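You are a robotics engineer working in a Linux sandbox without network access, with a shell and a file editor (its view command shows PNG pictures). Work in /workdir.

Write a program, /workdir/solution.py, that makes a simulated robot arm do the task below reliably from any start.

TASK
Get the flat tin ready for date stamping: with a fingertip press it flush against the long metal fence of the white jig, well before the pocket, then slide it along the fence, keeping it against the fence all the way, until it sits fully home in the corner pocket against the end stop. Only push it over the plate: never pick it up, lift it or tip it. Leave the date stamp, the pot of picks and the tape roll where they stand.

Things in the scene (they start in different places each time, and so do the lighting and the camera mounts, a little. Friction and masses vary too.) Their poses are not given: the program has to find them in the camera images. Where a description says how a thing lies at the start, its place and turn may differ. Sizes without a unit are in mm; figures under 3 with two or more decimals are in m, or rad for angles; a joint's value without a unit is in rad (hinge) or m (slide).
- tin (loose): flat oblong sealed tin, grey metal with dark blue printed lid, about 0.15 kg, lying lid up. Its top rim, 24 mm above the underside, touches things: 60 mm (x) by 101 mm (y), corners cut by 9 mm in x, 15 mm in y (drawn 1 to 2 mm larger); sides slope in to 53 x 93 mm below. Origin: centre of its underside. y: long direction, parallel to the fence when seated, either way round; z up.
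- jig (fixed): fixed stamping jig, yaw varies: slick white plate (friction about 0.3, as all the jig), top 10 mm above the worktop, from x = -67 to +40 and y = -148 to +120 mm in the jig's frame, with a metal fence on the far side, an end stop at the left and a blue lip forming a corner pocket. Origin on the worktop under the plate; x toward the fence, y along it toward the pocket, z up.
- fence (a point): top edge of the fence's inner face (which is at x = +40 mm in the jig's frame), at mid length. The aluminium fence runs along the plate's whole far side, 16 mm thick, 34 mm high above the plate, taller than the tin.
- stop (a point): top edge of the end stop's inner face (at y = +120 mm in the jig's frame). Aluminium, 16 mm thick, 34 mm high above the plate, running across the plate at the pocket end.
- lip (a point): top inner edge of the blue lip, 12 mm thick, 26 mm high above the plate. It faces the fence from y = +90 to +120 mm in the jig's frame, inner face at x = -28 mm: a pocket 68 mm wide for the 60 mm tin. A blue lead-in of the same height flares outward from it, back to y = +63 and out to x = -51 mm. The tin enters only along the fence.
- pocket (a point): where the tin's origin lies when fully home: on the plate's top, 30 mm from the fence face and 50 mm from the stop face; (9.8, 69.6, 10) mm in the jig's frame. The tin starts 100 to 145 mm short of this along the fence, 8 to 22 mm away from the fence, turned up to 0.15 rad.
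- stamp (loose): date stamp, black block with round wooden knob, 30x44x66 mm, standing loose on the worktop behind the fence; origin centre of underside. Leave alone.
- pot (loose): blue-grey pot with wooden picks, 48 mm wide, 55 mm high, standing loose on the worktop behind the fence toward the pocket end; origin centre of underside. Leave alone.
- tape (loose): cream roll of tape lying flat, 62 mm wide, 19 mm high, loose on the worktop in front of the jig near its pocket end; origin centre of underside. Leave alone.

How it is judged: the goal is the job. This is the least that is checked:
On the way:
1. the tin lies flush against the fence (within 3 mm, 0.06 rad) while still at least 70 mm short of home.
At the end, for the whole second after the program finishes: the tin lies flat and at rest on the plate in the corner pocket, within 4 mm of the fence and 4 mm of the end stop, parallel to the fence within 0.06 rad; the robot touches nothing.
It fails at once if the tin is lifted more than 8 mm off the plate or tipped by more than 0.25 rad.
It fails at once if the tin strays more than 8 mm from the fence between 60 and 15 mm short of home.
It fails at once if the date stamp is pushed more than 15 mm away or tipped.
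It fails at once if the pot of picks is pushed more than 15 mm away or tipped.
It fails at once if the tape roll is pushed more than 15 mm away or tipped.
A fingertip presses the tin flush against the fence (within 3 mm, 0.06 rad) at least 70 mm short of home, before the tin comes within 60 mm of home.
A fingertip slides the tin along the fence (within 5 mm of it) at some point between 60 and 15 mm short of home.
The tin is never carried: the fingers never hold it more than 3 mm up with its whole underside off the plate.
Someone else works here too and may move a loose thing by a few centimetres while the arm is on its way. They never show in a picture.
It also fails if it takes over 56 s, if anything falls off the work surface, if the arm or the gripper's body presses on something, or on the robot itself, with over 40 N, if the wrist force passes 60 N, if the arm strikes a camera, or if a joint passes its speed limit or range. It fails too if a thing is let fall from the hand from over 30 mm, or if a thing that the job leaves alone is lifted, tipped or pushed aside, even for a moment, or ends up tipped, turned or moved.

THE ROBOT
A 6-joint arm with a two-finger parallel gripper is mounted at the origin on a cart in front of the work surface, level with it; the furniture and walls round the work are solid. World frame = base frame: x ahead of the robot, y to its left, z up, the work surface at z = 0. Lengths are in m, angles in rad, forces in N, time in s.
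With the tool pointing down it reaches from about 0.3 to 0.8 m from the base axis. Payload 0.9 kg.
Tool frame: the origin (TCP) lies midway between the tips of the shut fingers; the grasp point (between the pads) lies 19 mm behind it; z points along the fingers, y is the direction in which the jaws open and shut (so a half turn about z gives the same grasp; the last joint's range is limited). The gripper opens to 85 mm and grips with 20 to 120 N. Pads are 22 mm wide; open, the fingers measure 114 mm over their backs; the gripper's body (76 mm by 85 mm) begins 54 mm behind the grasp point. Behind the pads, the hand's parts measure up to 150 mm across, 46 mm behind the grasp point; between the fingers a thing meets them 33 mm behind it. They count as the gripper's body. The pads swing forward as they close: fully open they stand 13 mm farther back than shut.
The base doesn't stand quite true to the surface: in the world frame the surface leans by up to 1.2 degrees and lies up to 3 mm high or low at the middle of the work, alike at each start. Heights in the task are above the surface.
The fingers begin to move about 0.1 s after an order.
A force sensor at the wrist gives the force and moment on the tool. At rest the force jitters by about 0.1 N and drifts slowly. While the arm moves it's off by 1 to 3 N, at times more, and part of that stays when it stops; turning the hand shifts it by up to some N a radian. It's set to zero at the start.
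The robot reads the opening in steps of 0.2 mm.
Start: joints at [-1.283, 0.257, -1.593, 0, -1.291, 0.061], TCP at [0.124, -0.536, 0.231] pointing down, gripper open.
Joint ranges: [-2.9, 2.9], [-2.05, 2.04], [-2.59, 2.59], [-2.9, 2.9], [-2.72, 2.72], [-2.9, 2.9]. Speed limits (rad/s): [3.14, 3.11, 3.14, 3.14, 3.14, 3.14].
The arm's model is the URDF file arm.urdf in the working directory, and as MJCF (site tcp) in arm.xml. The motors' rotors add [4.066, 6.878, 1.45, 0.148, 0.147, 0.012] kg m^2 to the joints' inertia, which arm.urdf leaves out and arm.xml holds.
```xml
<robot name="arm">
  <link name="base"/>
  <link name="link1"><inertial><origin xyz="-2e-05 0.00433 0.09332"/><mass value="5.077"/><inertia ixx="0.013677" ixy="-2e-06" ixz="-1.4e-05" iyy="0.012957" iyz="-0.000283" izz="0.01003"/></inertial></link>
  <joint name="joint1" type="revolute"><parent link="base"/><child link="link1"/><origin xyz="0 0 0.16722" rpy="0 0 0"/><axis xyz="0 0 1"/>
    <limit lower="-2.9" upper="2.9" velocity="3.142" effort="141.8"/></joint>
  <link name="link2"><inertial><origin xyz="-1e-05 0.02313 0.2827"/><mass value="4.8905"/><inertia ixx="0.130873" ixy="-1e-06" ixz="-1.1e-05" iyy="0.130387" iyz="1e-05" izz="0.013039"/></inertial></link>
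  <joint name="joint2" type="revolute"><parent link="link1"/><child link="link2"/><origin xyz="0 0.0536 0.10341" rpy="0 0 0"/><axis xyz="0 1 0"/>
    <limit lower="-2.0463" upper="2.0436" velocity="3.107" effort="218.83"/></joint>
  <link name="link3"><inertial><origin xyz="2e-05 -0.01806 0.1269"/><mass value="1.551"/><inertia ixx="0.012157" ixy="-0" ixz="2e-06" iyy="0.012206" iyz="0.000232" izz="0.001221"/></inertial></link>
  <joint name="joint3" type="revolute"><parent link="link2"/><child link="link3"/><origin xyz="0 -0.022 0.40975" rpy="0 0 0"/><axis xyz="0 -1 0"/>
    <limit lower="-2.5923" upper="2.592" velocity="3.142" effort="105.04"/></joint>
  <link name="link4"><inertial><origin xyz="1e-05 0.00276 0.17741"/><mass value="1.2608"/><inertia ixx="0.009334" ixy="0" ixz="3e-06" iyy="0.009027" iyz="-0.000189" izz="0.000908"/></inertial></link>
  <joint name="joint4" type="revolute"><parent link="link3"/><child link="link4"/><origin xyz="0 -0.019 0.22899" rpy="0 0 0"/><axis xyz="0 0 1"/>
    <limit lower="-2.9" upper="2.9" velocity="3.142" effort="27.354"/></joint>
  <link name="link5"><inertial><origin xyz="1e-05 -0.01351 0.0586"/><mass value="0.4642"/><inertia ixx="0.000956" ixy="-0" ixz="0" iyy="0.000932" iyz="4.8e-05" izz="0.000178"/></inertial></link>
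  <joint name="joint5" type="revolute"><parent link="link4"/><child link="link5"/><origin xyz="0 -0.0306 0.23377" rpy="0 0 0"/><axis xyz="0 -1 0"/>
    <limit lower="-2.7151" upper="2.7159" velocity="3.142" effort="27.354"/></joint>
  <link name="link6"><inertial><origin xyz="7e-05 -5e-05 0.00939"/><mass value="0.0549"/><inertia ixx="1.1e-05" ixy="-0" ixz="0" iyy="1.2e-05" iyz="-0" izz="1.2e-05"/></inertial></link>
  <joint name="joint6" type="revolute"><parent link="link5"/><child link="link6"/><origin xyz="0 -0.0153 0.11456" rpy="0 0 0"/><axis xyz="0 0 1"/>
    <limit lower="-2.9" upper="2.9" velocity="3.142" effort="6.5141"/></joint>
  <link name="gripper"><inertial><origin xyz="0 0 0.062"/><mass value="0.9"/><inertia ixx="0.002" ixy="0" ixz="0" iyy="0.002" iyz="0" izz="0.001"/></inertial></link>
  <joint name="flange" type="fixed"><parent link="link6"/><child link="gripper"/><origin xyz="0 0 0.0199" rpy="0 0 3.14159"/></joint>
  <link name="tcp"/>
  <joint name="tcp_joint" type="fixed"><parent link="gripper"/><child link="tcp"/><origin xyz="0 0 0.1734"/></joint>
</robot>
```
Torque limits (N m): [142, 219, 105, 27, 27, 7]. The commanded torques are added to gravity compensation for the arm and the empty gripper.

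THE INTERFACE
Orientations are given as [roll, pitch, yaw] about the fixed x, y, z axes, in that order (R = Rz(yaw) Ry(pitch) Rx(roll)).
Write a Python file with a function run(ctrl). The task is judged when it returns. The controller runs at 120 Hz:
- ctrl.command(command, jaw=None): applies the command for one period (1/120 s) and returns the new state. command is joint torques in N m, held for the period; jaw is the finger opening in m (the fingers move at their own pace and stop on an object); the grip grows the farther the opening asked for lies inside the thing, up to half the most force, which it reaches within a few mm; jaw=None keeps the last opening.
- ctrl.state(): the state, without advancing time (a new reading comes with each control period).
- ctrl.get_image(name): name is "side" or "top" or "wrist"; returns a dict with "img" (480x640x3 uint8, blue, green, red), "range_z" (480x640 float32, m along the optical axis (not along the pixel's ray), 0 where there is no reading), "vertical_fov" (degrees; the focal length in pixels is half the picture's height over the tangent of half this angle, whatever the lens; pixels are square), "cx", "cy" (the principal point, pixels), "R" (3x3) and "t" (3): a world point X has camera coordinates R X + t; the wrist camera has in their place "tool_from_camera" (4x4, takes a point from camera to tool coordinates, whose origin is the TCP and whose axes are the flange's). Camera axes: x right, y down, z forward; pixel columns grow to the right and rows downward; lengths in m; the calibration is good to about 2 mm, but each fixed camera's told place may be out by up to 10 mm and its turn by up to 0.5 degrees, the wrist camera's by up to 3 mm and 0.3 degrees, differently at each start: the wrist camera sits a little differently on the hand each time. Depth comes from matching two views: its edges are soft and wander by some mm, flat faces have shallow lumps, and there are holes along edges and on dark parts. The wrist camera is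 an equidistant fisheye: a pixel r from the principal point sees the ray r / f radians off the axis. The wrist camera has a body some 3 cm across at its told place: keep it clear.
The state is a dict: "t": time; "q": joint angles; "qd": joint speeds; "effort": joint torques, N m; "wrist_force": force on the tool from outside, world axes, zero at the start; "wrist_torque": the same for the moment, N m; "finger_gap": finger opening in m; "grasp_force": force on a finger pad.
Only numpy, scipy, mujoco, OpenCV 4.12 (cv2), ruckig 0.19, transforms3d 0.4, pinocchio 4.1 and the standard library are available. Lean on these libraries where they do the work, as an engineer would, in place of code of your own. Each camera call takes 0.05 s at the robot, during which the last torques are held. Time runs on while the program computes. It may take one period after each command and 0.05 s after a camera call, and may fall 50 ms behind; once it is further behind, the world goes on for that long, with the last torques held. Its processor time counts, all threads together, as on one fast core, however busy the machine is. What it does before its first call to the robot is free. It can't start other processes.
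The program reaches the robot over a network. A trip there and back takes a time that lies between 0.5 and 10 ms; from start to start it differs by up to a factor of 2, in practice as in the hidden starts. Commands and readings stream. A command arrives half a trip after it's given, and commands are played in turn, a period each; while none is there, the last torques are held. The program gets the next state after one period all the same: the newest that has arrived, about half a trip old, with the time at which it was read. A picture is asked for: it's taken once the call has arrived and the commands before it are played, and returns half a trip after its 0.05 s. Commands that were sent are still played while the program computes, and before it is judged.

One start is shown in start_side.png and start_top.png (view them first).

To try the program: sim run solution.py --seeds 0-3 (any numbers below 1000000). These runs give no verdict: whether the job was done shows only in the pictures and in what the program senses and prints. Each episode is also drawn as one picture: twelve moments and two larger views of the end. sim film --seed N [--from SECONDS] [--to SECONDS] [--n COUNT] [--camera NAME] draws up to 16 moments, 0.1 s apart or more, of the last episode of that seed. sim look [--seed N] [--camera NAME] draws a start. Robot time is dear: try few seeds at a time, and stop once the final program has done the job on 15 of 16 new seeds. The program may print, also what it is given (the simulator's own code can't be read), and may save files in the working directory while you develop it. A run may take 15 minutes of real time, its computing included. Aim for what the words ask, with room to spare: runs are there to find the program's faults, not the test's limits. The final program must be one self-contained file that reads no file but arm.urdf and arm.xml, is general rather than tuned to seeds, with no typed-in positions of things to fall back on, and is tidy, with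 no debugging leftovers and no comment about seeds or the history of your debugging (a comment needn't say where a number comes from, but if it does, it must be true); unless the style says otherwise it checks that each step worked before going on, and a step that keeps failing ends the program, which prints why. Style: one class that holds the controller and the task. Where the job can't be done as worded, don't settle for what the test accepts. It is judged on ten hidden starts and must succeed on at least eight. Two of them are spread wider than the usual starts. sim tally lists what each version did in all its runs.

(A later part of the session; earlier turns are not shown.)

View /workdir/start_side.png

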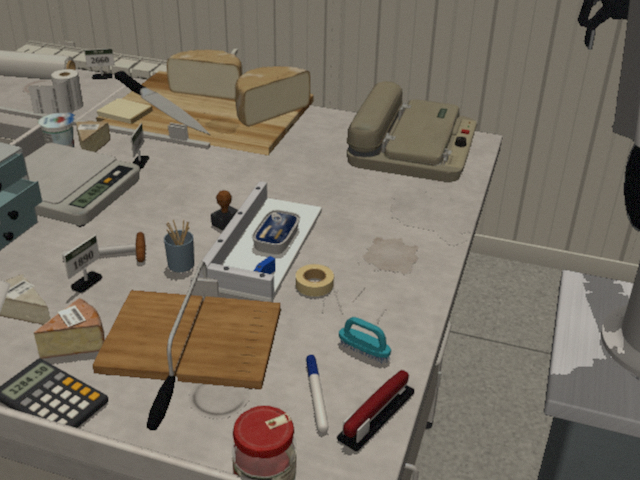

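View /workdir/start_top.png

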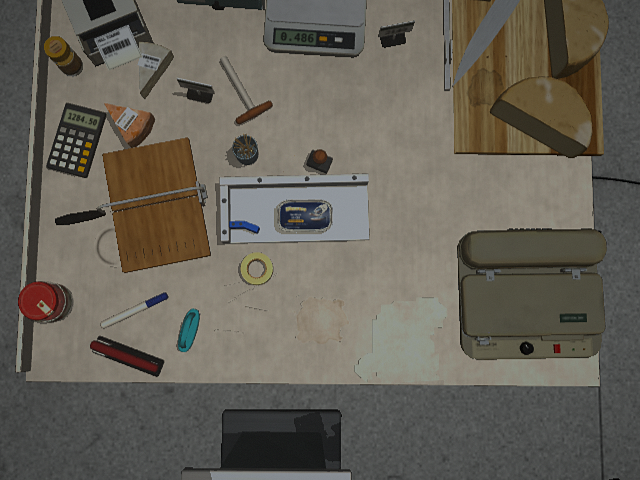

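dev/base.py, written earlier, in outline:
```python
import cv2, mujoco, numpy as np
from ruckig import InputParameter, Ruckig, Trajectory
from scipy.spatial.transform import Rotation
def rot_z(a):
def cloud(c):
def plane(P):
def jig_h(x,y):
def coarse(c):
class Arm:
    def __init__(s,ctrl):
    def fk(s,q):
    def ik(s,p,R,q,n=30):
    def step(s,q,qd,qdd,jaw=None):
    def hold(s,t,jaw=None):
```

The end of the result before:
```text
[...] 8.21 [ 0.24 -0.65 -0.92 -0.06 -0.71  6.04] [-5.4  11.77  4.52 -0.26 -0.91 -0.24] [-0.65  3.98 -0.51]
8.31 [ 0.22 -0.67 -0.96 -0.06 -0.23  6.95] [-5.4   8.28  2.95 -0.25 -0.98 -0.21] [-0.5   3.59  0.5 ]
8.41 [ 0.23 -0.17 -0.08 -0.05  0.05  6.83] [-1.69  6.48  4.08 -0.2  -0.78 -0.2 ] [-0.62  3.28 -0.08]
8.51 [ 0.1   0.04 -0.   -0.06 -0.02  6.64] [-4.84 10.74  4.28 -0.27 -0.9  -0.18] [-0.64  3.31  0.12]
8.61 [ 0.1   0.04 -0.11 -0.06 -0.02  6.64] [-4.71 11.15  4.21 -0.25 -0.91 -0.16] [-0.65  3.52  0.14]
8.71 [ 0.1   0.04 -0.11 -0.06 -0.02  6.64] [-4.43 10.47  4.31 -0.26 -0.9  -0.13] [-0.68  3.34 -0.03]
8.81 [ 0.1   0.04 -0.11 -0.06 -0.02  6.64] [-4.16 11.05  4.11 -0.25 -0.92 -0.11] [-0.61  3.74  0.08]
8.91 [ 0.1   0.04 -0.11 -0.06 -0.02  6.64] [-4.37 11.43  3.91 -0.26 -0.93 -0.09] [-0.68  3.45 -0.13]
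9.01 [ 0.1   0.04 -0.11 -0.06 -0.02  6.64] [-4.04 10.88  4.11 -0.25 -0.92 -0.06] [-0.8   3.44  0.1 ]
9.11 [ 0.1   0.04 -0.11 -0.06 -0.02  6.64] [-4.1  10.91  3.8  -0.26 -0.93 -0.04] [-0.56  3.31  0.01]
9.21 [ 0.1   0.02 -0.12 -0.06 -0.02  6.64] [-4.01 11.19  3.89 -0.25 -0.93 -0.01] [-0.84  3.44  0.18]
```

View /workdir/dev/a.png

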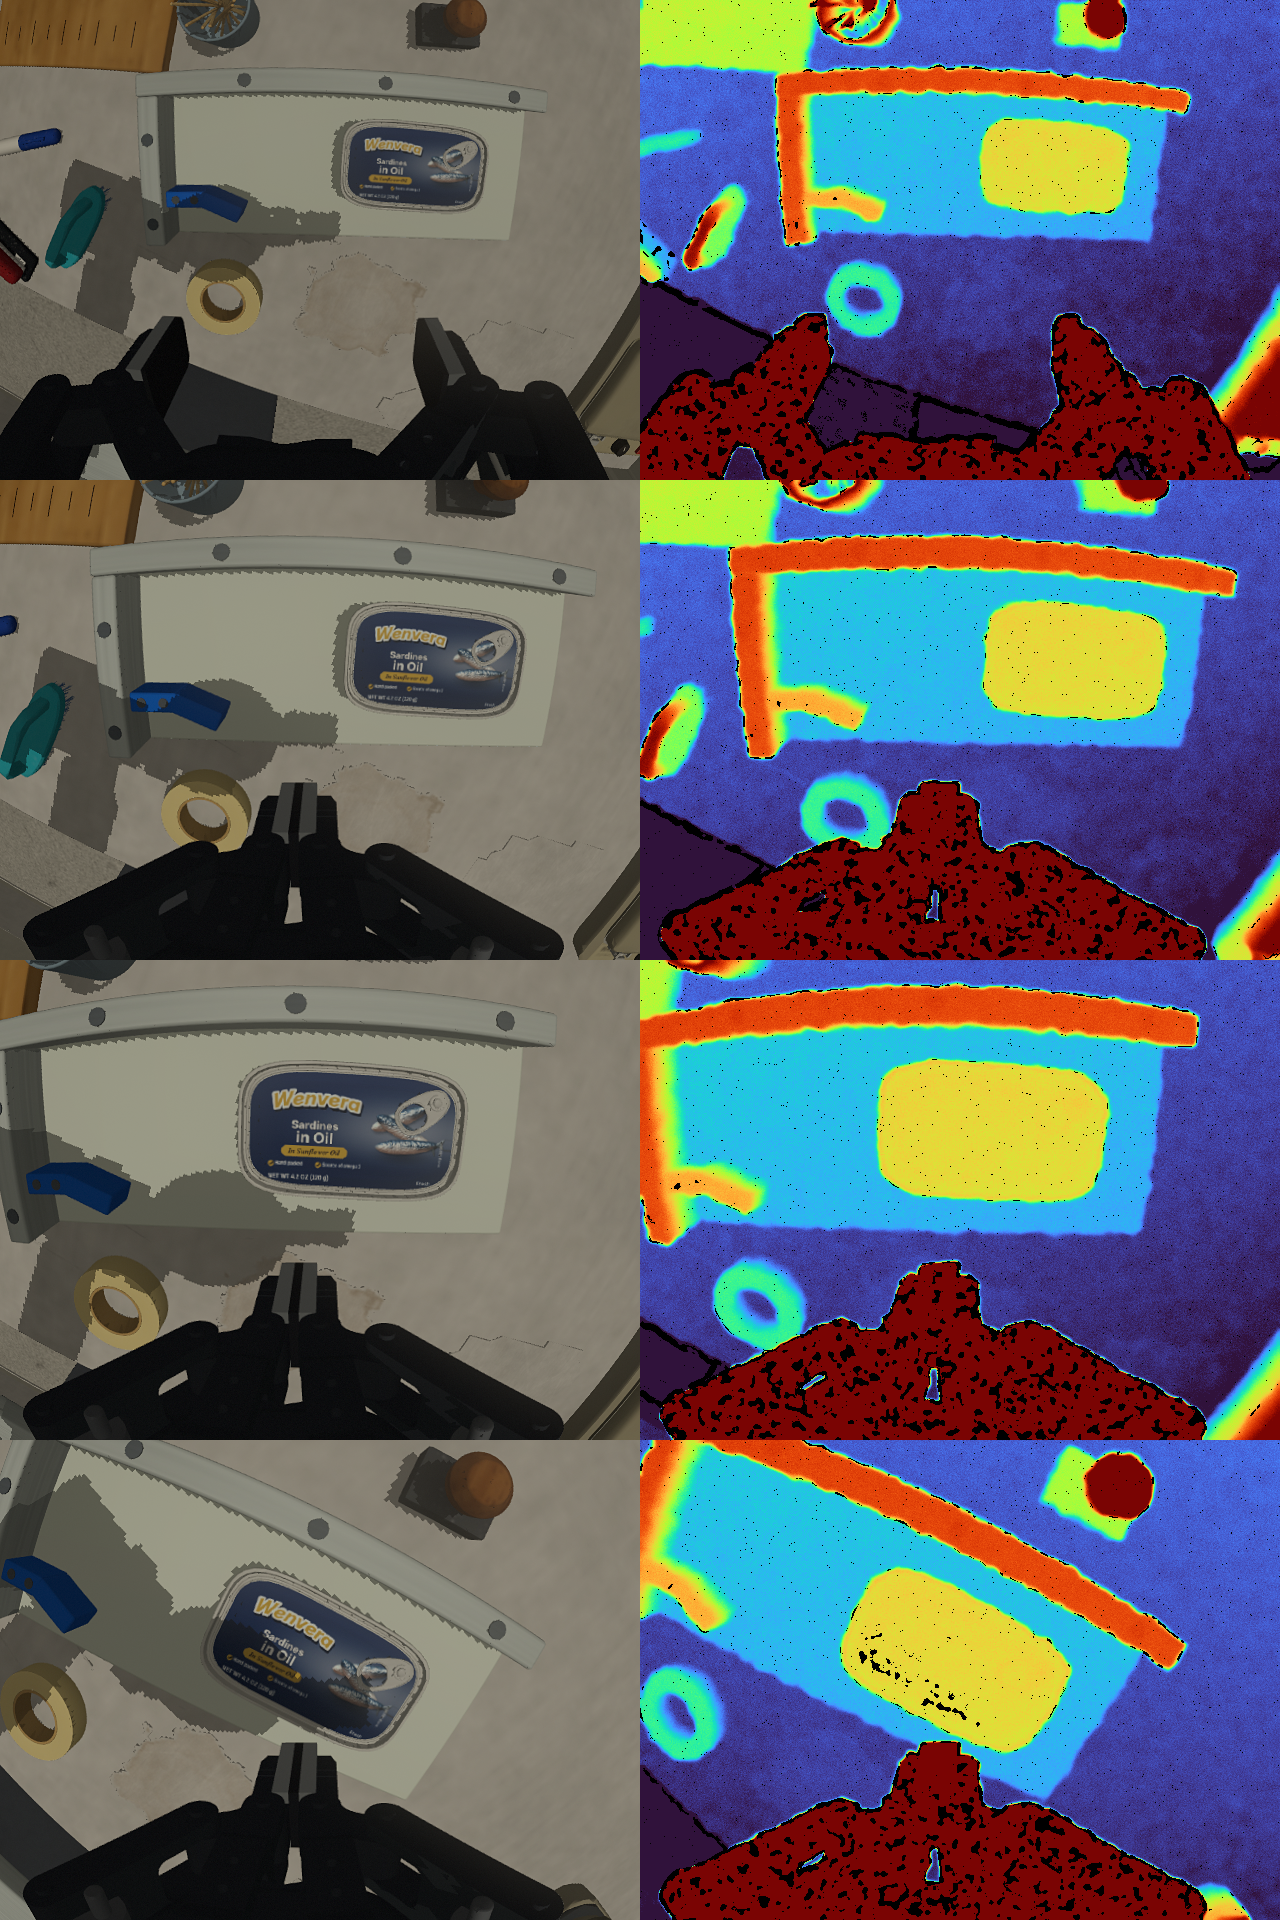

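```bash
cd /workdir; cat > dev/m.py <<'E'
import pickle,sys;sys.path.insert(0,'dev')
from base import *
np.set_printoptions(linewidth=200,suppress=True,precision=4)
D=pickle.load(open('dev/w0.pkl','rb'))
def tcloud(c):
    z=c['range_z'];f=240/np.tan(np.radians(c['vertical_fov'])/2)
    u,v=np.meshgrid(np.arange(640)-c['cx'],np.arange(480)-c['cy']);r=np.hypot(u,v);k=np.tan(r/f)/r
    P=np.dstack([u*k*z,v*k*z,z]);T=c['tool_from_camera']
    return (P@T[:3,:3].T+T[:3,3])[z>0]
P=tcloud(D['w'][1])*1000
for z in range(0,-110,-5):
    Q=P[(P[:,2]<z)&(P[:,2]>z-5)]
    if len(Q): print(z,len(Q),np.percentile(Q[:,0],[50,90,99]).round(1),np.percentile(Q[:,1],[1,99]).round(1))
for c in D['w']:
    p,R=c['pose'];P=tcloud(c)@R.T+p;P=P[abs(P[:,2])<.06];pl=plane(P[::7]);h=P[:,2]-P[:,:2]@pl[:2]-pl[2]
    print(pl,pl@[.54,-.01,1],[np.median(h[abs(h-l)<.003]) for l in (0,.01,.034,.044)],np.std(h[abs(h-.01)<.004]))
cv2.imwrite('dev/a.png',np.hstack([cv2.resize(D['side2']['img'][:330,100:430],None,fx=2.5,fy=2.5),cv2.resize(D['w'][2]['img'][280:445,215:380],None,fx=5,fy=5)*2]))
E
python3 dev/m.py
```

View /workdir/dev/a.png

```text
0 79 [1.8 6.6 6.7] [-72.5  14.7]
-5 200 [6.5 8.4 8.9] [-69.9  44.7]
-10 452 [7.1 8.7 9.1] [-54.8  27.7]
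-15 502 [6.  8.3 8.8] [-54.  38.]
-20 516 [7.2 8.6 9. ] [-48.   36.3]
-25 533 [7.6 8.6 9.2] [-54.2  38.5]
-30 560 [7.9 8.6 9. ] [-58.6  62.6]
-35 898 [6.5 8.6 9. ] [-52.3  38.7]
-40 765 [ 5.1  9.8 10.7] [-54.4  43.3]
-45 1540 [ 8.4 10.4 11.1] [-46.9  49.5]
-50 2392 [ 9.  10.2 11. ] [-42.7  37. ]
-55 4270 [ 5.4  9.7 10.3] [-41.8  37.4]
-60 2815 [ 8.4 10.1 12.3] [-45.5  48.3]
-65 2975 [ 9.2 14.1 14.9] [-51.4  49.5]
-70 4537 [ 8.9 14.6 15.3] [-52.1  48.9]
-75 5356 [ 8.9 14.5 15.3] [-55.   52.4]
-80 5155 [ 9.4 14.7 15.5] [-58.6  56.4]
-85 5654 [ 9.6 14.7 15.4] [-61.3  58.2]
-90 2927 [10.4 16.  17.2] [-62.3  57.7]
-95 329 [10.5 17.3 18.1] [-58.5  54.7]
[ 0.0123  0.011  -0.0067] -0.0001358859362130694 [np.float64(-5.429634040794674e-05), np.float64(0.010272429444660303), np.float64(0.03230729974206088), np.float64(0.04426225400421718)] 0.0012498001221092868
[ 0.012   0.0108 -0.0063] 8.107901383529442e-05 [np.float64(-6.354808357225943e-05), np.float64(0.010293434467433587), np.float64(0.03225382934214101), np.float64(0.04437509593347039)] 0.001111627344045799
[ 0.0122  0.0118 -0.0061] 0.000355176179369217 [np.float64(-0.00010999810574744426), np.float64(0.010193385489778092), np.float64(0.032135945741030486), np.float64(0.04418449768215098)] 0.0010282102949893707
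[ 0.0127  0.0103 -0.0064] 0.0003394016090000531 [np.float64(-5.2280476203278234e-05), np.float64(0.0102173044951087), np.float64(0.03213659990359738), np.float64(0.04432482042758966)] 0.0010272730682862666
```

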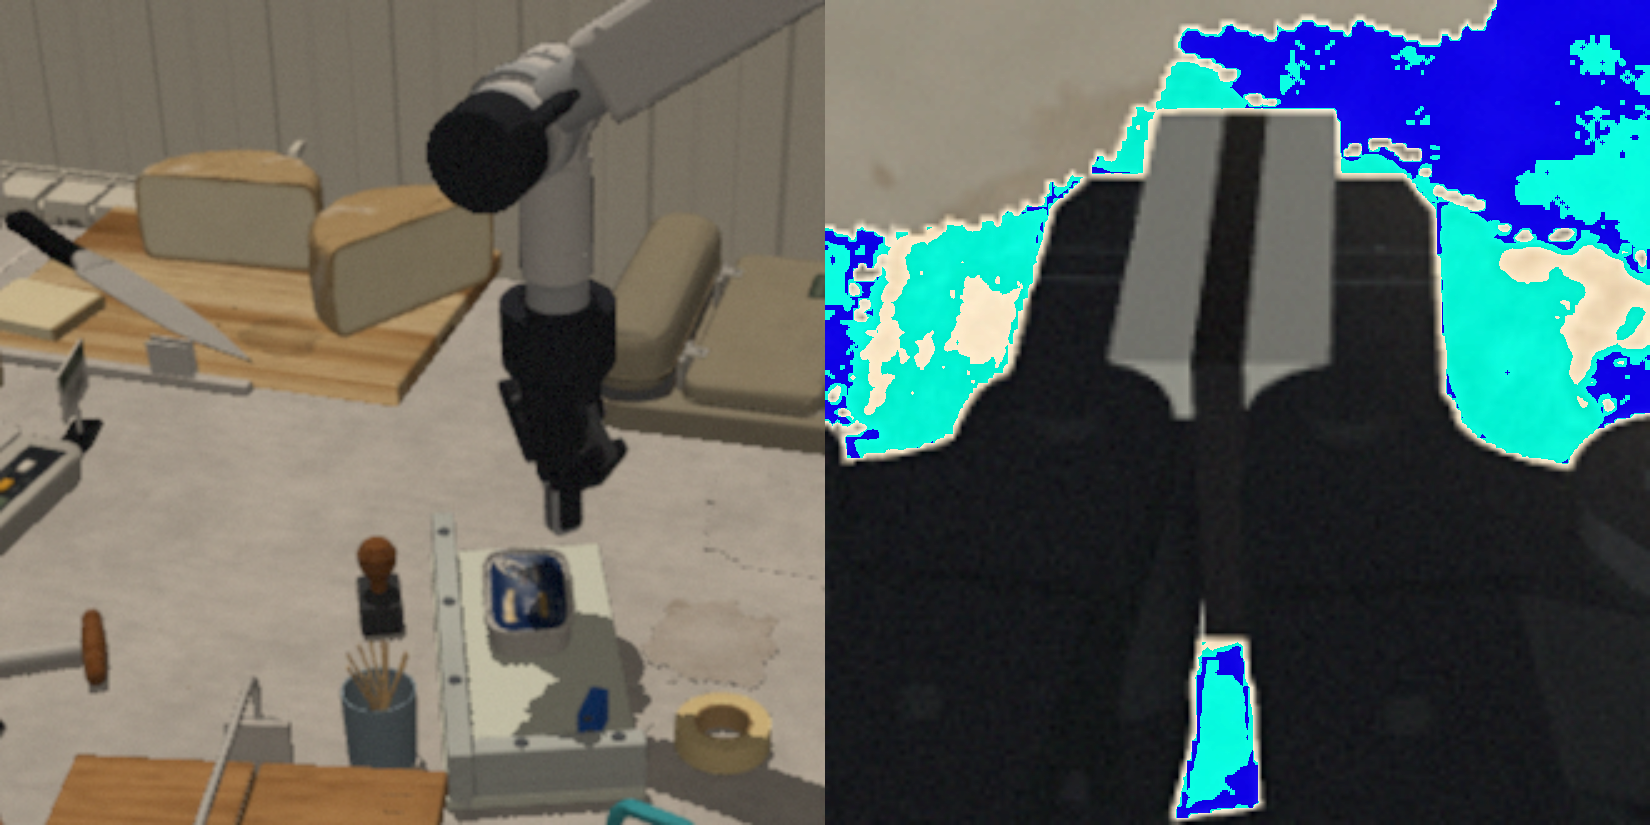

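```bash
cd /workdir; cat > solution.py <<'E'
"""Seat the tin in the stamping jig: press it to the fence, then slide it home.

The top camera finds the jig; the wrist camera's depth gives the exact poses of
jig and tin. The side of the shut fingertips presses the middle of the tin's
long side until the tin lies flush. It then moves to the tin's cut rear corner,
where one contact both drives the tin along the fence and holds it against it.

Units are m, rad, N and s. Unless marked otherwise, positions are in the jig's
frame, and a planar pose is (x, y, yaw).
"""
from collections import namedtuple

import cv2
import mujoco
import numpy as np
from ruckig import InputParameter, Ruckig, Trajectory
from scipy.optimize import least_squares
from scipy.spatial.transform import Rotation

DT = 1 / 120

# Jig; heights are above the worktop.
PLATE_X, PLATE_Y, PLATE_Z = -0.067, -0.148, 0.010
FENCE_X, STOP_Y, WALL, WALL_Z = 0.040, 0.120, 0.016, 0.044
LIP_Y, LIP_X, LIP_WALL, LIP_Z = (0.063, 0.090), (-0.051, -0.028), 0.012, 0.036
HOME_Y = 0.0696

# Tin.
TIN_HALF = np.array([0.030, 0.0505])
TIN_CUT = np.array([0.009, 0.015])
TIN_SEEN_HALF, TIN_SEEN_RADIUS = np.array([0.031, 0.0515]), 0.019
LID_Z, RIM_Z = 0.0325, 0.034

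# Hand. The touch point lies on the side face of the shut pads (tool frame).
TOUCH = np.array([0.011, 0.0, -0.012])
DOWN = np.diag([1.0, -1.0, -1.0])
SURVEY = np.array([-0.04, -0.005, 0.16])
HOVER_Z = 0.075
STAND_OFF = 0.010
CORNER_YAW = 0.48       # a little less than the angle of the tin's cut corner
CORNER_LEAN = 0.15      # leans the hand away from clutter beyond the plate's open end

# Pushing.
PRESS_FORCE, HOLD_FORCE, SEAT_FORCE, FORCE_LIMIT = 6.0, 5.0, 3.0, 18.0
PRESS_SPEED, SLIDE_SPEED, SEAT_SPEED = 0.015, 0.030, 0.008
ADMITTANCE = 0.0025     # m/s per N
FLUSH_GAP, FLUSH_YAW, HOME_GAP = 0.002, 0.04, 0.002
PRESS_SHORT = 0.074     # least distance from home at which the tin is pressed flush
ATTEMPTS = 4
DEADLINE = 50.0

# Joint servo.
BANDWIDTH, DAMPING = 26.0, 0.75
COULOMB = np.array([4.2, 8.0, 3.7, 0.6, 0.75, 0.2])
VISCOUS = np.array([4.0, 3.0, 1.0, 0.1, 0.1, 0.05])

Frame = namedtuple("Frame", "p R")


class StepFailed(Exception):
    """A step did not work, but may be tried again."""


class GiveUp(Exception):
    """The job cannot be finished."""


def rot(axis, angle):
    return Rotation.from_euler(axis, angle).as_matrix()


def to_local(xy, pose):
    """Points as seen from a planar pose."""
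    c, s = np.cos(pose[2]), np.sin(pose[2])
    return (xy - pose[:2]) @ np.array([[c, -s], [s, c]])


def box_distance(xy, centre, half, radius=0.0):
    """Signed distance to a box with rounded corners."""
    d = np.abs(xy - centre) - half + radius
    return np.linalg.norm(np.maximum(d, 0), axis=-1) + np.minimum(d.max(axis=-1), 0) - radius


def walls_distance(xy):
    """Signed distance to the outline of fence and end stop."""
    far = np.array([FENCE_X + WALL, STOP_Y + WALL])
    corners = np.array([[FENCE_X, PLATE_Y], [PLATE_X, STOP_Y]])
    return np.minimum(*(box_distance(xy, (far + c) / 2, (far - c) / 2) for c in corners))


def tin_distance(xy):
    """Signed distance to the outline of the tin's rim, in the tin's frame."""
    return box_distance(xy, 0.0, TIN_SEEN_HALF, TIN_SEEN_RADIUS)


def on_lip(xy, margin=0.0):
    x, y = xy[..., 0], xy[..., 1]
    inner = np.interp(y, LIP_Y, LIP_X)
    return (x < inner + margin) & (x > inner - LIP_WALL - margin) & (y > LIP_Y[0] - margin)


def jig_height(xy):
    """Height of the empty jig."""
    x, y = xy[..., 0], xy[..., 1]
    plate = (x > PLATE_X) & (x < FENCE_X) & (y > PLATE_Y) & (y < STOP_Y)
    return np.select([walls_distance(xy) < 0, plate & on_lip(xy), plate], [WALL_Z, LIP_Z, PLATE_Z])


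class TinSeater:
    """The arm's controller, its perception and the task."""

    def __init__(self, ctrl):
        cv2.setNumThreads(1)
        self.model = mujoco.MjModel.from_xml_path("arm.xml")
        self.model.opt.gravity[:] = 0       # the robot compensates gravity itself
        self.data = mujoco.MjData(self.model)
        self.ctrl = ctrl
        self.state = ctrl.state()
        self.q_ref = self.state["q"].copy()
        self.qd_ref = np.zeros(6)
        self.wrist_force = np.zeros(3)      # smoothed, world axes
        self.force_zero = np.zeros(3)
        self.jig = None                     # the jig's frame in the world
        self.rays = None                    # wrist camera rays, scaled to unit depth
        self.camera_shift = None            # correction of the wrist camera's told place
        self.pressed = False                # the tin was pressed flush well short of home

    # ---------------------------------------------------------------- kinematics

    def tcp(self, q):
        self.data.qpos[:] = q
        mujoco.mj_kinematics(self.model, self.data)
        return Frame(self.data.site_xpos[0].copy(), self.data.site_xmat[0].reshape(3, 3).copy())

    def touch_pose(self, q):
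        """Pose of the touch point in the jig's frame."""
        p, R = self.tcp(q)
        return Frame((p + R @ TOUCH - self.jig.p) @ self.jig.R, self.jig.R.T @ R)

    def solve(self, point, turn):
        """Joint angles that give the touch point this pose in the jig's frame."""
        R = self.jig.R @ turn
        p = self.jig.p + self.jig.R @ point - R @ TOUCH
        q, J = self.q_ref.copy(), np.zeros((6, 6))
        for _ in range(50):
            now = self.tcp(q)
            error = np.r_[p - now.p, Rotation.from_matrix(R @ now.R.T).as_rotvec()]
            if np.abs(error).max() < 1e-7:
                if np.all(np.abs(q) < self.model.jnt_range[:, 1] - 0.05):
                    return q
                break
            mujoco.mj_comPos(self.model, self.data)
            mujoco.mj_jacSite(self.model, self.data, J[:3], J[3:], 0)
            dq = np.linalg.solve(J, error)
            q += dq / max(1.0, np.abs(dq).max() / 0.3)
        raise GiveUp("the jig is out of reach")

    # ------------------------------------------------------------------- control

    def servo(self, q):
        """Track the joint angles q for one period, with the jaws shut."""
        qd = (q - self.q_ref) / DT
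        qdd = np.clip((qd - self.qd_ref) / DT, -4, 4)
        self.data.qpos[:], self.data.qvel[:] = self.state["q"], qd
        mujoco.mj_forward(self.model, self.data)
        inertia = np.zeros((6, 6))
        mujoco.mj_fullM(self.model, self.data, inertia)
        error = self.q_ref - self.state["q"]
        feedback = BANDWIDTH**2 * error + 2 * DAMPING * BANDWIDTH * (qd - self.state["qd"])
        friction = COULOMB * np.tanh((qd + 2.0 * error) / 0.006) + VISCOUS * qd
        torque = inertia @ (qdd + feedback) + self.data.qfrc_bias + friction
        self.state = self.ctrl.command(torque, 0.0)
        self.q_ref, self.qd_ref = q, qd
        self.wrist_force += 0.25 * (self.state["wrist_force"] - self.wrist_force)

    def hold(self, seconds):
        for _ in range(round(seconds / DT)):
            self.servo(self.q_ref)

    def tare(self):
        """Zero the force reading; the hand must be at rest and touch nothing."""
        self.hold(0.1)
        self.force_zero = self.wrist_force.copy()

    def push_force(self):
        """Force that the hand exerts, along the jig's axes."""
        return (self.force_zero - self.wrist_force) @ self.jig.R

    @staticmethod
    def profile(distance, speed, acceleration):
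        """Jerk-limited progress from 0 to 1 over the largest of some distances."""
        scale = np.maximum(distance, 1e-6)
        goal, path = InputParameter(1), Trajectory(1)
        goal.target_position = [1.0]
        goal.max_velocity = [np.min(speed / scale)]
        goal.max_acceleration = [np.min(acceleration / scale)]
        goal.max_jerk = [6 * goal.max_acceleration[0]]
        Ruckig(1).calculate(goal, path)
        times = np.arange(DT, path.duration + DT, DT)
        return [path.at_time(min(t, path.duration))[0][0] for t in times]

    def swing_to(self, point, turn):
        """Move in joint space, for the long way over the table."""
        start, travel = self.q_ref, self.solve(point, turn) - self.q_ref
        for s in self.profile(np.abs(travel), 1.0, 2.5):
            self.servo(start + s * travel)

    def move_to(self, point, turn=None, speed=0.15, guard=None):
        """Move in a straight line; fail if the force exceeds the guard."""
        start = self.touch_pose(self.q_ref)
        travel = point - start.p
        twist = np.zeros(3) if turn is None else Rotation.from_matrix(turn @ start.R.T).as_rotvec()
        distance = np.linalg.norm([travel, twist], axis=1)
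        for s in self.profile(distance, np.array([speed, 0.9]), np.array([0.5, 3.0])):
            self.servo(self.solve(start.p + s * travel, Rotation.from_rotvec(s * twist).as_matrix() @ start.R))
            if guard and np.linalg.norm(self.push_force()) > guard:
                raise StepFailed("the fingertip met something on its way")

    def push(self, steer, seconds, what):
        """Move level with the plate at the velocity steer(position, force), until that is None."""
        point, turn = self.touch_pose(self.q_ref)
        velocity = np.zeros(3)
        for _ in range(round(seconds / DT)):
            force = self.push_force()
            if np.linalg.norm(force) > FORCE_LIMIT:
                raise StepFailed(f"too much force while {what}")
            wanted = steer(self.touch_pose(self.state["q"]).p, force)
            if wanted is None:
                return
            self.check_time()
            velocity[:2] += 0.2 * (np.asarray(wanted) - velocity[:2])
            point = point + velocity * DT
            self.servo(self.solve(point, turn))
        raise StepFailed(f"no progress while {what}")

    def check_time(self):
        if self.state["t"] > DEADLINE:
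            raise GiveUp("out of time")

    # ---------------------------------------------------------------- perception

    def picture(self, camera):
        """Take a picture at rest; joint friction holds the arm while it is processed."""
        self.hold(0.2)
        return self.ctrl.get_image(camera)

    @staticmethod
    def pixel_offsets(shot):
        """Pixel offsets from the principal point, in focal lengths."""
        rows, columns = shot["range_z"].shape
        focal = rows / 2 / np.tan(np.radians(shot["vertical_fov"]) / 2)
        return np.dstack(np.meshgrid(np.arange(columns) - shot["cx"], np.arange(rows) - shot["cy"])) / focal

    def top_cloud(self):
        """World points seen by the top camera."""
        shot = self.picture("top")
        depth = shot["range_z"]
        points = np.dstack([self.pixel_offsets(shot), np.ones_like(depth)]) * depth[..., None]
        return (points[depth > 0] - shot["t"]) @ shot["R"]

    def wrist_cloud(self):
        """The wrist camera's picture as world points, NaN where there is no reading."""
        shot = self.picture("wrist")
        depth = cv2.medianBlur(shot["range_z"], 5)
        depth[depth <= 0] = np.nan
        if self.rays is None:
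            offsets = self.pixel_offsets(shot)
            angle = np.maximum(np.linalg.norm(offsets, axis=2, keepdims=True), 1e-9)
            self.rays = np.dstack([offsets * np.tan(angle) / angle, np.ones_like(depth)])
        mount = shot["tool_from_camera"]
        points = (self.rays * depth[..., None]).reshape(-1, 3) @ mount[:3, :3].T + mount[:3, 3]
        if self.camera_shift is None:
            self.camera_shift = self.measure_camera_shift(points)
        p, R = self.tcp(self.state["q"])
        return (points @ R.T + (p + R @ self.camera_shift)).reshape(*depth.shape, 3)

    @staticmethod
    def measure_camera_shift(points):
        """The sideways error of the camera's place, from where it sees the shut fingertips."""
        tips = points[np.all(np.abs(points - [TOUCH[0], 0, -0.023]) < [0.009, 0.022, 0.009], axis=1)]
        if len(tips) < 200:
            return np.zeros(3)
        middle = np.percentile(tips[:, 1], [5, 95]).mean()
        face = np.median(tips[np.abs(tips[:, 1] - middle) < 0.005, 0])
        return np.clip([TOUCH[0] - face, -middle, 0.0], -0.004, 0.004)

    @staticmethod
    def worktop_frame(points):
        """A frame lying in the worktop, with its axes close to the world's."""
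        points = points[np.abs(points[:, 2]) < 0.04][::10]
        if len(points) < 500:
            raise StepFailed("the worktop is not in view")
        counts, edges = np.histogram(points[:, 2], np.arange(-0.04, 0.041, 0.004))
        plane = np.array([0, 0, edges[counts.argmax()] + 0.002])
        basis = np.c_[points[:, :2], np.ones(len(points))]
        for band in (0.010, 0.008, 0.006, 0.004, 0.004, 0.003, 0.003):
            near = np.abs(points[:, 2] - basis @ plane) < band
            plane = np.linalg.lstsq(basis[near], points[near, 2], rcond=None)[0]
        return Frame(np.array([0, 0, plane[2]]), rot("xy", [plane[1], -plane[0]]))

    @staticmethod
    def shifted(frame, pose):
        return Frame(frame.p + frame.R @ [pose[0], pose[1], 0], frame.R @ rot("z", pose[2]))

    def match_jig(self, world_points, worktop, centre, reach, yaws, cell):
        """Find the jig within reach of a centre by correlating height maps."""
        points = (world_points - worktop.p) @ worktop.R
        half = round(0.18 / cell)
        margin = np.round(np.asarray(reach) / cell).astype(int)
        edges = [c + (np.arange(-half - m, half + m + 2) - 0.5) * cell for c, m in zip(centre, margin)]
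        count = np.histogram2d(*points[:, :2].T, edges)[0]
        total = np.histogram2d(*points[:, :2].T, edges, weights=np.clip(points[:, 2], 0, 0.06))[0]
        heights = np.float32(total / np.maximum(count, 1))
        axis = np.arange(-half, half + 1) * cell
        grid = np.dstack(np.meshgrid(axis, axis, indexing="ij"))
        best_score, best_pose = 0.0, None
        for yaw in yaws:
            xy = to_local(grid, np.array([0, 0, yaw]))
            template = cv2.GaussianBlur(np.float32(jig_height(xy)), (0, 0), 1.0)
            around_jig = box_distance(xy, [-0.006, -0.006], [0.074, 0.154]) < 0
            tin_room = box_distance(xy, [-0.012, -0.042], [0.044, 0.093]) < 0
            mask = np.float32(around_jig & ~tin_room)
            scores = cv2.matchTemplate(heights, template, cv2.TM_CCOEFF_NORMED, mask=mask)
            scores[~(scores <= 1)] = 0
            if scores.max() > best_score:
                index = np.array(np.unravel_index(scores.argmax(), scores.shape))
                best_score, best_pose = scores.max(), np.r_[centre + (index - margin) * cell, yaw]
        if best_score < 0.6:
            raise StepFailed("the jig was not found")
        return self.shifted(worktop, best_pose)

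    @staticmethod
    def outline(cloud, level):
        """Points on the edges where a face at this level drops away."""
        height, kernel = cloud[..., 2], np.ones((3, 3), np.uint8)
        face = height > level - 0.005
        beside_lower = cv2.dilate(np.uint8(height <= level - 0.005), kernel, iterations=2) > 0
        beside_higher = cv2.dilate(np.uint8(height > level + 0.006), kernel, iterations=7) > 0
        border = cv2.erode(np.uint8(face), kernel) == 0
        return cloud[face & border & beside_lower & ~beside_higher, :2]

    @staticmethod
    def fit_outline(points, distance, pose, what):
        """Planar pose of a shape that fits outline points; what they leave open stays as given."""
        for gate in (0.007, 0.003):
            near = points[np.abs(distance(to_local(points, pose))) < gate]
            if len(near) < 150:
                raise StepFailed(f"too little of the {what} is in view")
            pose = least_squares(
                lambda p, start: np.r_[distance(to_local(near, p)), (p - start) * [1, 1, 0.05]],
                pose, args=(pose,), loss="soft_l1", f_scale=0.0007, x_scale=[1, 1, 10], max_nfev=15).x
        return pose

    def in_jig(self, cloud):
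        return (cloud - self.jig.p) @ self.jig.R

    def fit_jig(self, world_cloud):
        edge = self.outline(self.in_jig(world_cloud), WALL_Z)
        self.jig = self.shifted(self.jig, self.fit_outline(edge, walls_distance, np.zeros(3), "jig"))

    def fit_tin(self, world_cloud):
        cloud = self.in_jig(world_cloud)
        x, y, z = np.moveaxis(cloud, 2, 0)
        room = (x > PLATE_X - 0.035) & (x < FENCE_X) & (y > PLATE_Y - 0.035) & (y < STOP_Y)
        lid = np.uint8(room & (np.abs(z - LID_Z) < 0.005) & ~on_lip(cloud, 0.003))
        lid = cv2.morphologyEx(lid, cv2.MORPH_CLOSE, np.ones((3, 3), np.uint8))
        lid = cv2.morphologyEx(lid, cv2.MORPH_OPEN, np.ones((11, 11), np.uint8))
        _, labels, stats, _ = cv2.connectedComponentsWithStats(lid)
        areas = stats[1:, cv2.CC_STAT_AREA]
        if not np.any(areas > 2000):
            raise StepFailed("the tin was not found")
        top = cloud[(labels == 1 + areas.argmax()) & (np.abs(z - LID_Z) < 0.005), :2]
        centre, size, degrees = cv2.minAreaRect(np.float32(top))
        if np.abs(np.sort(size) - 2 * TIN_SEEN_HALF).max() > 0.015:
            raise StepFailed("the tin is not fully in view")
        yaw = (np.radians(degrees + 90 * (size[0] > size[1])) + np.pi / 2) % np.pi - np.pi / 2
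        edge = self.outline(cloud, LID_Z)
        edge = edge[(walls_distance(edge) > 0.004) & ~on_lip(edge, 0.004)]
        return self.fit_outline(edge, tin_distance, np.r_[centre, yaw], "tin")

    def look(self):
        """Update the jig's frame with the wrist camera and return the tin's pose in it."""
        cloud = self.wrist_cloud()
        self.fit_jig(cloud)
        return self.fit_tin(cloud)

    # ---------------------------------------------------------------------- task

    @staticmethod
    def fence_gap(tin):
        """Distance from the middle of the tin's far side to the fence."""
        return FENCE_X - TIN_HALF[0] - tin[0]

    def is_flush(self, tin):
        return self.fence_gap(tin) < FLUSH_GAP and abs(tin[2]) < FLUSH_YAW

    def is_home(self, tin):
        return self.is_flush(tin) and HOME_Y - tin[1] < HOME_GAP

    def describe(self, tin):
        return (f"{1000 * self.fence_gap(tin):.1f} mm from the fence, "
                f"{1000 * (HOME_Y - tin[1]):.1f} mm short of home, turned {tin[2]:.3f} rad")

    def report(self, step, tin):
        print(f"{self.state['t']:5.1f} s  {step}: tin {self.describe(tin)}")

    def find_jig(self):
        """Find the jig from above, go over it and measure it with the wrist camera."""
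        if self.jig is None:
            points = self.top_cloud()
            points = points[(points[:, 0] > 0.25) & (np.hypot(*points[:, :2].T) < 0.9) & (points[:, 2] > -0.05)]
            self.jig = self.match_jig(points, self.worktop_frame(points), np.array([0.55, 0.0]),
                                      (0.25, 0.4), np.arange(-0.9, 0.91, 0.06), 0.005)
        self.swing_to(SURVEY, DOWN)
        cloud = self.wrist_cloud()
        points = cloud[cloud[..., 2] < 0.09][::3]
        yaw = np.arctan2(self.jig.R[1, 0], self.jig.R[0, 0])
        self.jig = self.match_jig(points, self.worktop_frame(points), self.jig.p[:2],
                                  (0.04, 0.04), yaw + np.arange(-0.12, 0.121, 0.03), 0.003)
        self.fit_jig(cloud)

    def approach(self, tin, spot, turn):
        """Lower the fingertip to just short of a spot on the tin's rim; return the tin's pose then."""
        def stand(pose, z):
            return np.r_[pose[:2], z] + rot("z", pose[2]) @ [*spot, 0] - STAND_OFF * turn[:, 0]

        def moved(pose):
            return np.linalg.norm(stand(pose, 0) - stand(tin, 0)) > 0.003

        for _ in range(ATTEMPTS):
            self.move_to(stand(tin, HOVER_Z), turn)
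            seen = self.look()
            settled, tin = not moved(seen), seen
            if settled:
                break
        else:
            raise StepFailed("the tin keeps moving")
        self.tare()
        self.move_to(stand(tin, RIM_Z), turn, speed=0.05, guard=6.0)
        seen = self.look()
        if moved(seen):
            raise StepFailed("the tin was moved")
        self.tare()
        return seen

    def withdraw(self):
        """Back the fingertip off the tin and raise it clear of the jig."""
        point, turn = self.touch_pose(self.q_ref)
        if point[2] < RIM_Z + 0.002:
            point = point - STAND_OFF * turn[:, 0]
            self.move_to(point, speed=0.05)
        self.move_to(np.r_[point[:2], max(point[2], HOVER_Z)])

    def press(self, tin):
        """Press the middle of the tin's long side until the fence pushes back."""
        flush_x = FENCE_X - 2 * TIN_HALF[0]
        tin = self.approach(tin, [-TIN_HALF[0], 0.0], rot("z", tin[2] / 2) @ DOWN)
        self.report("pressing", tin)

        def steer(point, force):
            if point[0] > flush_x + 0.008:
                raise StepFailed("the fingertip missed the tin")
            if force[0] > PRESS_FORCE * (1 if point[0] > flush_x - 0.004 else 2):
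                return None
            return [np.interp(flush_x - point[0], [0.002, 0.008], [0.5 * PRESS_SPEED, PRESS_SPEED]), 0.0]

        self.push(steer, 8.0, "pressing the tin to the fence")
        tin = self.look()
        self.report("pressed", tin)
        if not self.is_flush(tin):
            raise StepFailed("the tin is not flush after pressing")
        self.pressed = True

    def slide(self, tin):
        """Push the tin home by its cut rear corner, holding it against the fence."""
        corner = -TIN_HALF + TIN_CUT * [0.25, 0.75]
        home = np.array([FENCE_X - TIN_HALF[0], HOME_Y]) + corner
        turn = rot("z", CORNER_YAW) @ rot("x", -CORNER_LEAN) @ DOWN
        tin = self.approach(tin, corner, turn)
        if not self.is_flush(tin):
            raise StepFailed("the tin has left the fence")

        def hold_to_fence(point, force):
            if point[0] > home[0] + 0.008:
                raise StepFailed("the fingertip lost the tin's corner")
            return ADMITTANCE * (HOLD_FORCE - force[0])

        def engage(point, force):
            if force[0] > 0.8 * HOLD_FORCE:
                return None
            return hold_to_fence(point, force) * turn[:2, 0]

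        def advance(point, force):
            left = home[1] - point[1]
            resistance = force[1] - 0.3 * force[0]      # beyond the fence's friction
            if left < -0.008 or resistance > SEAT_FORCE * (1 if left < 0.004 else 2):
                return None
            speed = np.interp(left, [0.005, 0.018], [SEAT_SPEED, SLIDE_SPEED])
            return [hold_to_fence(point, force), speed * np.clip(2.5 * force[0] / HOLD_FORCE - 0.5, 0, 1)]

        self.push(engage, 4.0, "reaching for the tin's corner")
        tin = self.look()
        self.report("sliding", tin)
        if not self.is_flush(tin):
            raise StepFailed("the tin has left the fence")
        self.push(advance, 14.0, "sliding the tin")

    def next_step(self):
        """Do what the tin's pose calls for; return whether the job is done."""
        tin = self.look()
        self.report("seen", tin)
        if self.is_home(tin):
            return True
        if self.pressed and self.is_flush(tin):
            self.slide(tin)
        else:
            self.press(tin)
        self.withdraw()
        return False

    def run(self):
        located, failures = False, 0
        try:
            for _ in range(3 * ATTEMPTS):
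                self.check_time()
                try:
                    if not located:
                        self.find_jig()
                        located = True
                    if self.next_step():
                        print("Done: the tin is home.")
                        break
                except StepFailed as reason:
                    print(f"{self.state['t']:5.1f} s  step failed: {reason}")
                    failures += 1
                    if failures == ATTEMPTS:
                        raise GiveUp(f"steps keep failing, last because {reason}") from None
                    if located:
                        self.withdraw()
                        self.move_to(SURVEY, DOWN)
            else:
                raise GiveUp("the tin does not stay home")
        except GiveUp as reason:
            print(f"Gave up: {reason}.")
            if located:
                self.withdraw()
        self.hold(0.3)


def run(ctrl):
    TinSeater(ctrl).run()
E
cat > dev/off.py <<'E'
import sys,pickle,time;sys.path.insert(0,'.')
import numpy as np, solution as S
np.set_printoptions(linewidth=200,suppress=True,precision=4)
D=pickle.load(open('dev/w0.pkl','rb'))
class C:
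    def state(s): return dict(q=np.array([-1.283, 0.257, -1.593, 0, -1.291, 0.061]),qd=np.zeros(6),t=0,wrist_force=np.zeros(3))
    def command(s,*a): return s.state()
T=S.TinSeater(C()); k=[1]
def pic(n):
    if n=='top': return D['top']
    c=D['w'][k[0]];T.state['q']=c['q'];return c
T.picture=pic
t=time.time();T.find_jig();print(T.jig,T.camera_shift,time.time()-t)
for i in (0,1,2,3,1):
    k[0]=i;t=time.time();tin=T.look();print(T.describe(tin),T.jig.p,np.arctan2(T.jig.R[1,0],T.jig.R[0,0]),time.time()-t)
    cl=T.in_jig(T.wrist_cloud());e=T.outline(cl,S.LID_Z);l=S.to_local(e,tin);d=S.tin_distance(l);n=abs(d)<.004
    print('  ',[np.median(d[n&m]).round(4) for m in ((l[:,0]<0)&(abs(l[:,1])<.03),(l[:,0]>0)&(abs(l[:,1])<.03),(l[:,1]<0)&(abs(l[:,0])<.012),(l[:,1]>0)&(abs(l[:,0])<.012),(abs(l[:,0])>.02)&(abs(l[:,1])>.04))],d[n].std())
E
OMP_NUM_THREADS=1 python3 dev/off.py
```

```text
Frame(p=array([ 0.5458, -0.0239, -0.    ]), R=array([[ 0.9305, -0.3661, -0.0121],
       [ 0.366 ,  0.9306, -0.0107],
       [ 0.0152,  0.0056,  0.9999]])) [0.0029 0.0016 0.    ] 6.454507827758789
18.2 mm from the fence, 127.2 mm short of home, turned -0.025 rad [ 0.5458 -0.024  -0.    ] 0.3709431917736072 0.14706659317016602
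   [np.float64(0.0002), np.float64(0.0001), np.float64(0.0002), np.float64(0.0006), np.float64(0.0005)] 0.0008906166772139957
18.4 mm from the fence, 127.3 mm short of home, turned -0.025 rad [ 0.5458 -0.0239 -0.    ] 0.3747009868511321 0.08537101745605469
   [np.float64(0.0005), np.float64(0.0006), np.float64(0.0018), np.float64(0.0008), np.float64(0.0008)] 0.0009390699215089954
18.4 mm from the fence, 126.8 mm short of home, turned -0.023 rad [ 0.5458 -0.0236 -0.    ] 0.372119589329689 0.10123085975646973
   [np.float64(0.0008), np.float64(0.0005), np.float64(0.0018), np.float64(0.0015), np.float64(0.0012)] 0.0008205041454415593
18.7 mm from the fence, 126.7 mm short of home, turned -0.022 rad [ 0.5459 -0.0236 -0.    ] 0.3707587540343711 0.1379718780517578
   [np.float64(0.0007), np.float64(0.0007), np.float64(0.0021), np.float64(0.0013), np.float64(0.0009)] 0.0009702367732239333
18.4 mm from the fence, 127.3 mm short of home, turned -0.025 rad [ 0.5458 -0.0239 -0.    ] 0.37470099282409036 0.08976149559020996
   [np.float64(0.0005), np.float64(0.0006), np.float64(0.0018), np.float64(0.0008), np.float64(0.0008)] 0.0009390699213955188
```

```bash
cd /workdir; python3 - <<'E'
s=open('solution.py').read()
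s=s.replace("np.array([0.031, 0.0515]), 0.019","np.array([0.031, 0.052]), 0.019")
s=s.replace("LID_Z, RIM_Z = 0.0325, 0.034\n","LID_Z, RIM_Z = 0.0325, 0.034\nEDGE_SPREAD = 0.0007    # soft depth edges make raised things look this much wider\n")
s=s.replace("np.r_[distance(to_local(near, p)), (p","np.r_[distance(to_local(near, p)) - EDGE_SPREAD, (p")
open('solution.py','w').write(s)
E
OMP_NUM_THREADS=1 python3 -m cProfile -s tottime dev/off.py | head -36
```

```text
Frame(p=array([ 0.5456, -0.0237, -0.    ]), R=array([[ 0.9302, -0.3667, -0.0121],
       [ 0.3666,  0.9303, -0.0107],
       [ 0.0152,  0.0056,  0.9999]])) [0.0029 0.0016 0.    ] 2.412321090698242
18.2 mm from the fence, 127.6 mm short of home, turned -0.018 rad [ 0.5457 -0.0239 -0.    ] 0.36850364968125926 0.1833019256591797
   [np.float64(0.0), np.float64(0.0002), np.float64(-0.0006), np.float64(0.0003), np.float64(0.0002)] 0.000855070918426686
18.4 mm from the fence, 127.8 mm short of home, turned -0.030 rad [ 0.5456 -0.0237 -0.    ] 0.3754327990232548 0.10330724716186523
   [np.float64(0.0004), np.float64(0.0006), np.float64(0.0009), np.float64(0.0006), np.float64(0.0005)] 0.0008390155439046029
18.4 mm from the fence, 127.5 mm short of home, turned -0.027 rad [ 0.5456 -0.0231 -0.    ] 0.3719246614308989 0.10656356811523438
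   [np.float64(0.0008), np.float64(0.0006), np.float64(0.0012), np.float64(0.0011), np.float64(0.0008)] 0.00070710989525122
18.9 mm from the fence, 127.7 mm short of home, turned -0.020 rad [ 0.5459 -0.0229 -0.    ] 0.36716516490219236 0.09260797500610352
   [np.float64(0.0006), np.float64(0.0008), np.float64(0.0013), np.float64(0.0012), np.float64(0.0006)] 0.0008502888634662926
18.4 mm from the fence, 127.8 mm short of home, turned -0.030 rad [ 0.5456 -0.0237 -0.    ] 0.37543288965682914 0.09787583351135254
   [np.float64(0.0004), np.float64(0.0006), np.float64(0.0009), np.float64(0.0006), np.float64(0.0005)] 0.0008390155440871415
         654406 function calls (637943 primitive calls) in 4.578 seconds

   Ordered by: internal time

   ncalls  tottime  percall  cumtime  percall filename:lineno(function)
       40    1.019    0.025    1.019    0.025 {matchTemplate}
       11    0.395    0.036    0.613    0.056 solution.py:262(wrist_cloud)
        1    0.338    0.338    0.338    0.338 {built-in method _pickle.load}
        1    0.322    0.322    0.729    0.729 solution.py:255(top_cloud)
        6    0.239    0.040    0.240    0.040 _shape_base_impl.py:676(dstack)
        1    0.173    0.173    0.180    0.180 solution.py:278(measure_camera_shift)
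      277    0.172    0.001    0.172    0.001 {method 'copy' of 'numpy.ndarray' objects}
     2648    0.154    0.000    0.154    0.000 {method 'reduce' of 'numpy.ufunc' objects}
    98/68    0.109    0.001    0.433    0.006 {built-in method _imp.exec_dynamic}
      494    0.088    0.000    0.088    0.000 {built-in method marshal.loads}
    98/95    0.083    0.001    0.089    0.001 {built-in method _imp.create_dynamic}
       16    0.079    0.005    0.079    0.005 solution.py:355(in_jig)
       16    0.065    0.004    0.077    0.005 solution.py:333(outline)
      777    0.058    0.000    0.213    0.000 solution.py:79(box_distance)
       50    0.044    0.001    0.054    0.001 solution.py:97(on_lip)
       22    0.041    0.002    0.086    0.004 _differentiable_functions.py:533(__init__)
        5    0.040    0.008    0.269    0.054 solution.py:362(fit_tin)
       92    0.036    0.000    0.140    0.002 _numdiff.py:663(_dense_difference)
```

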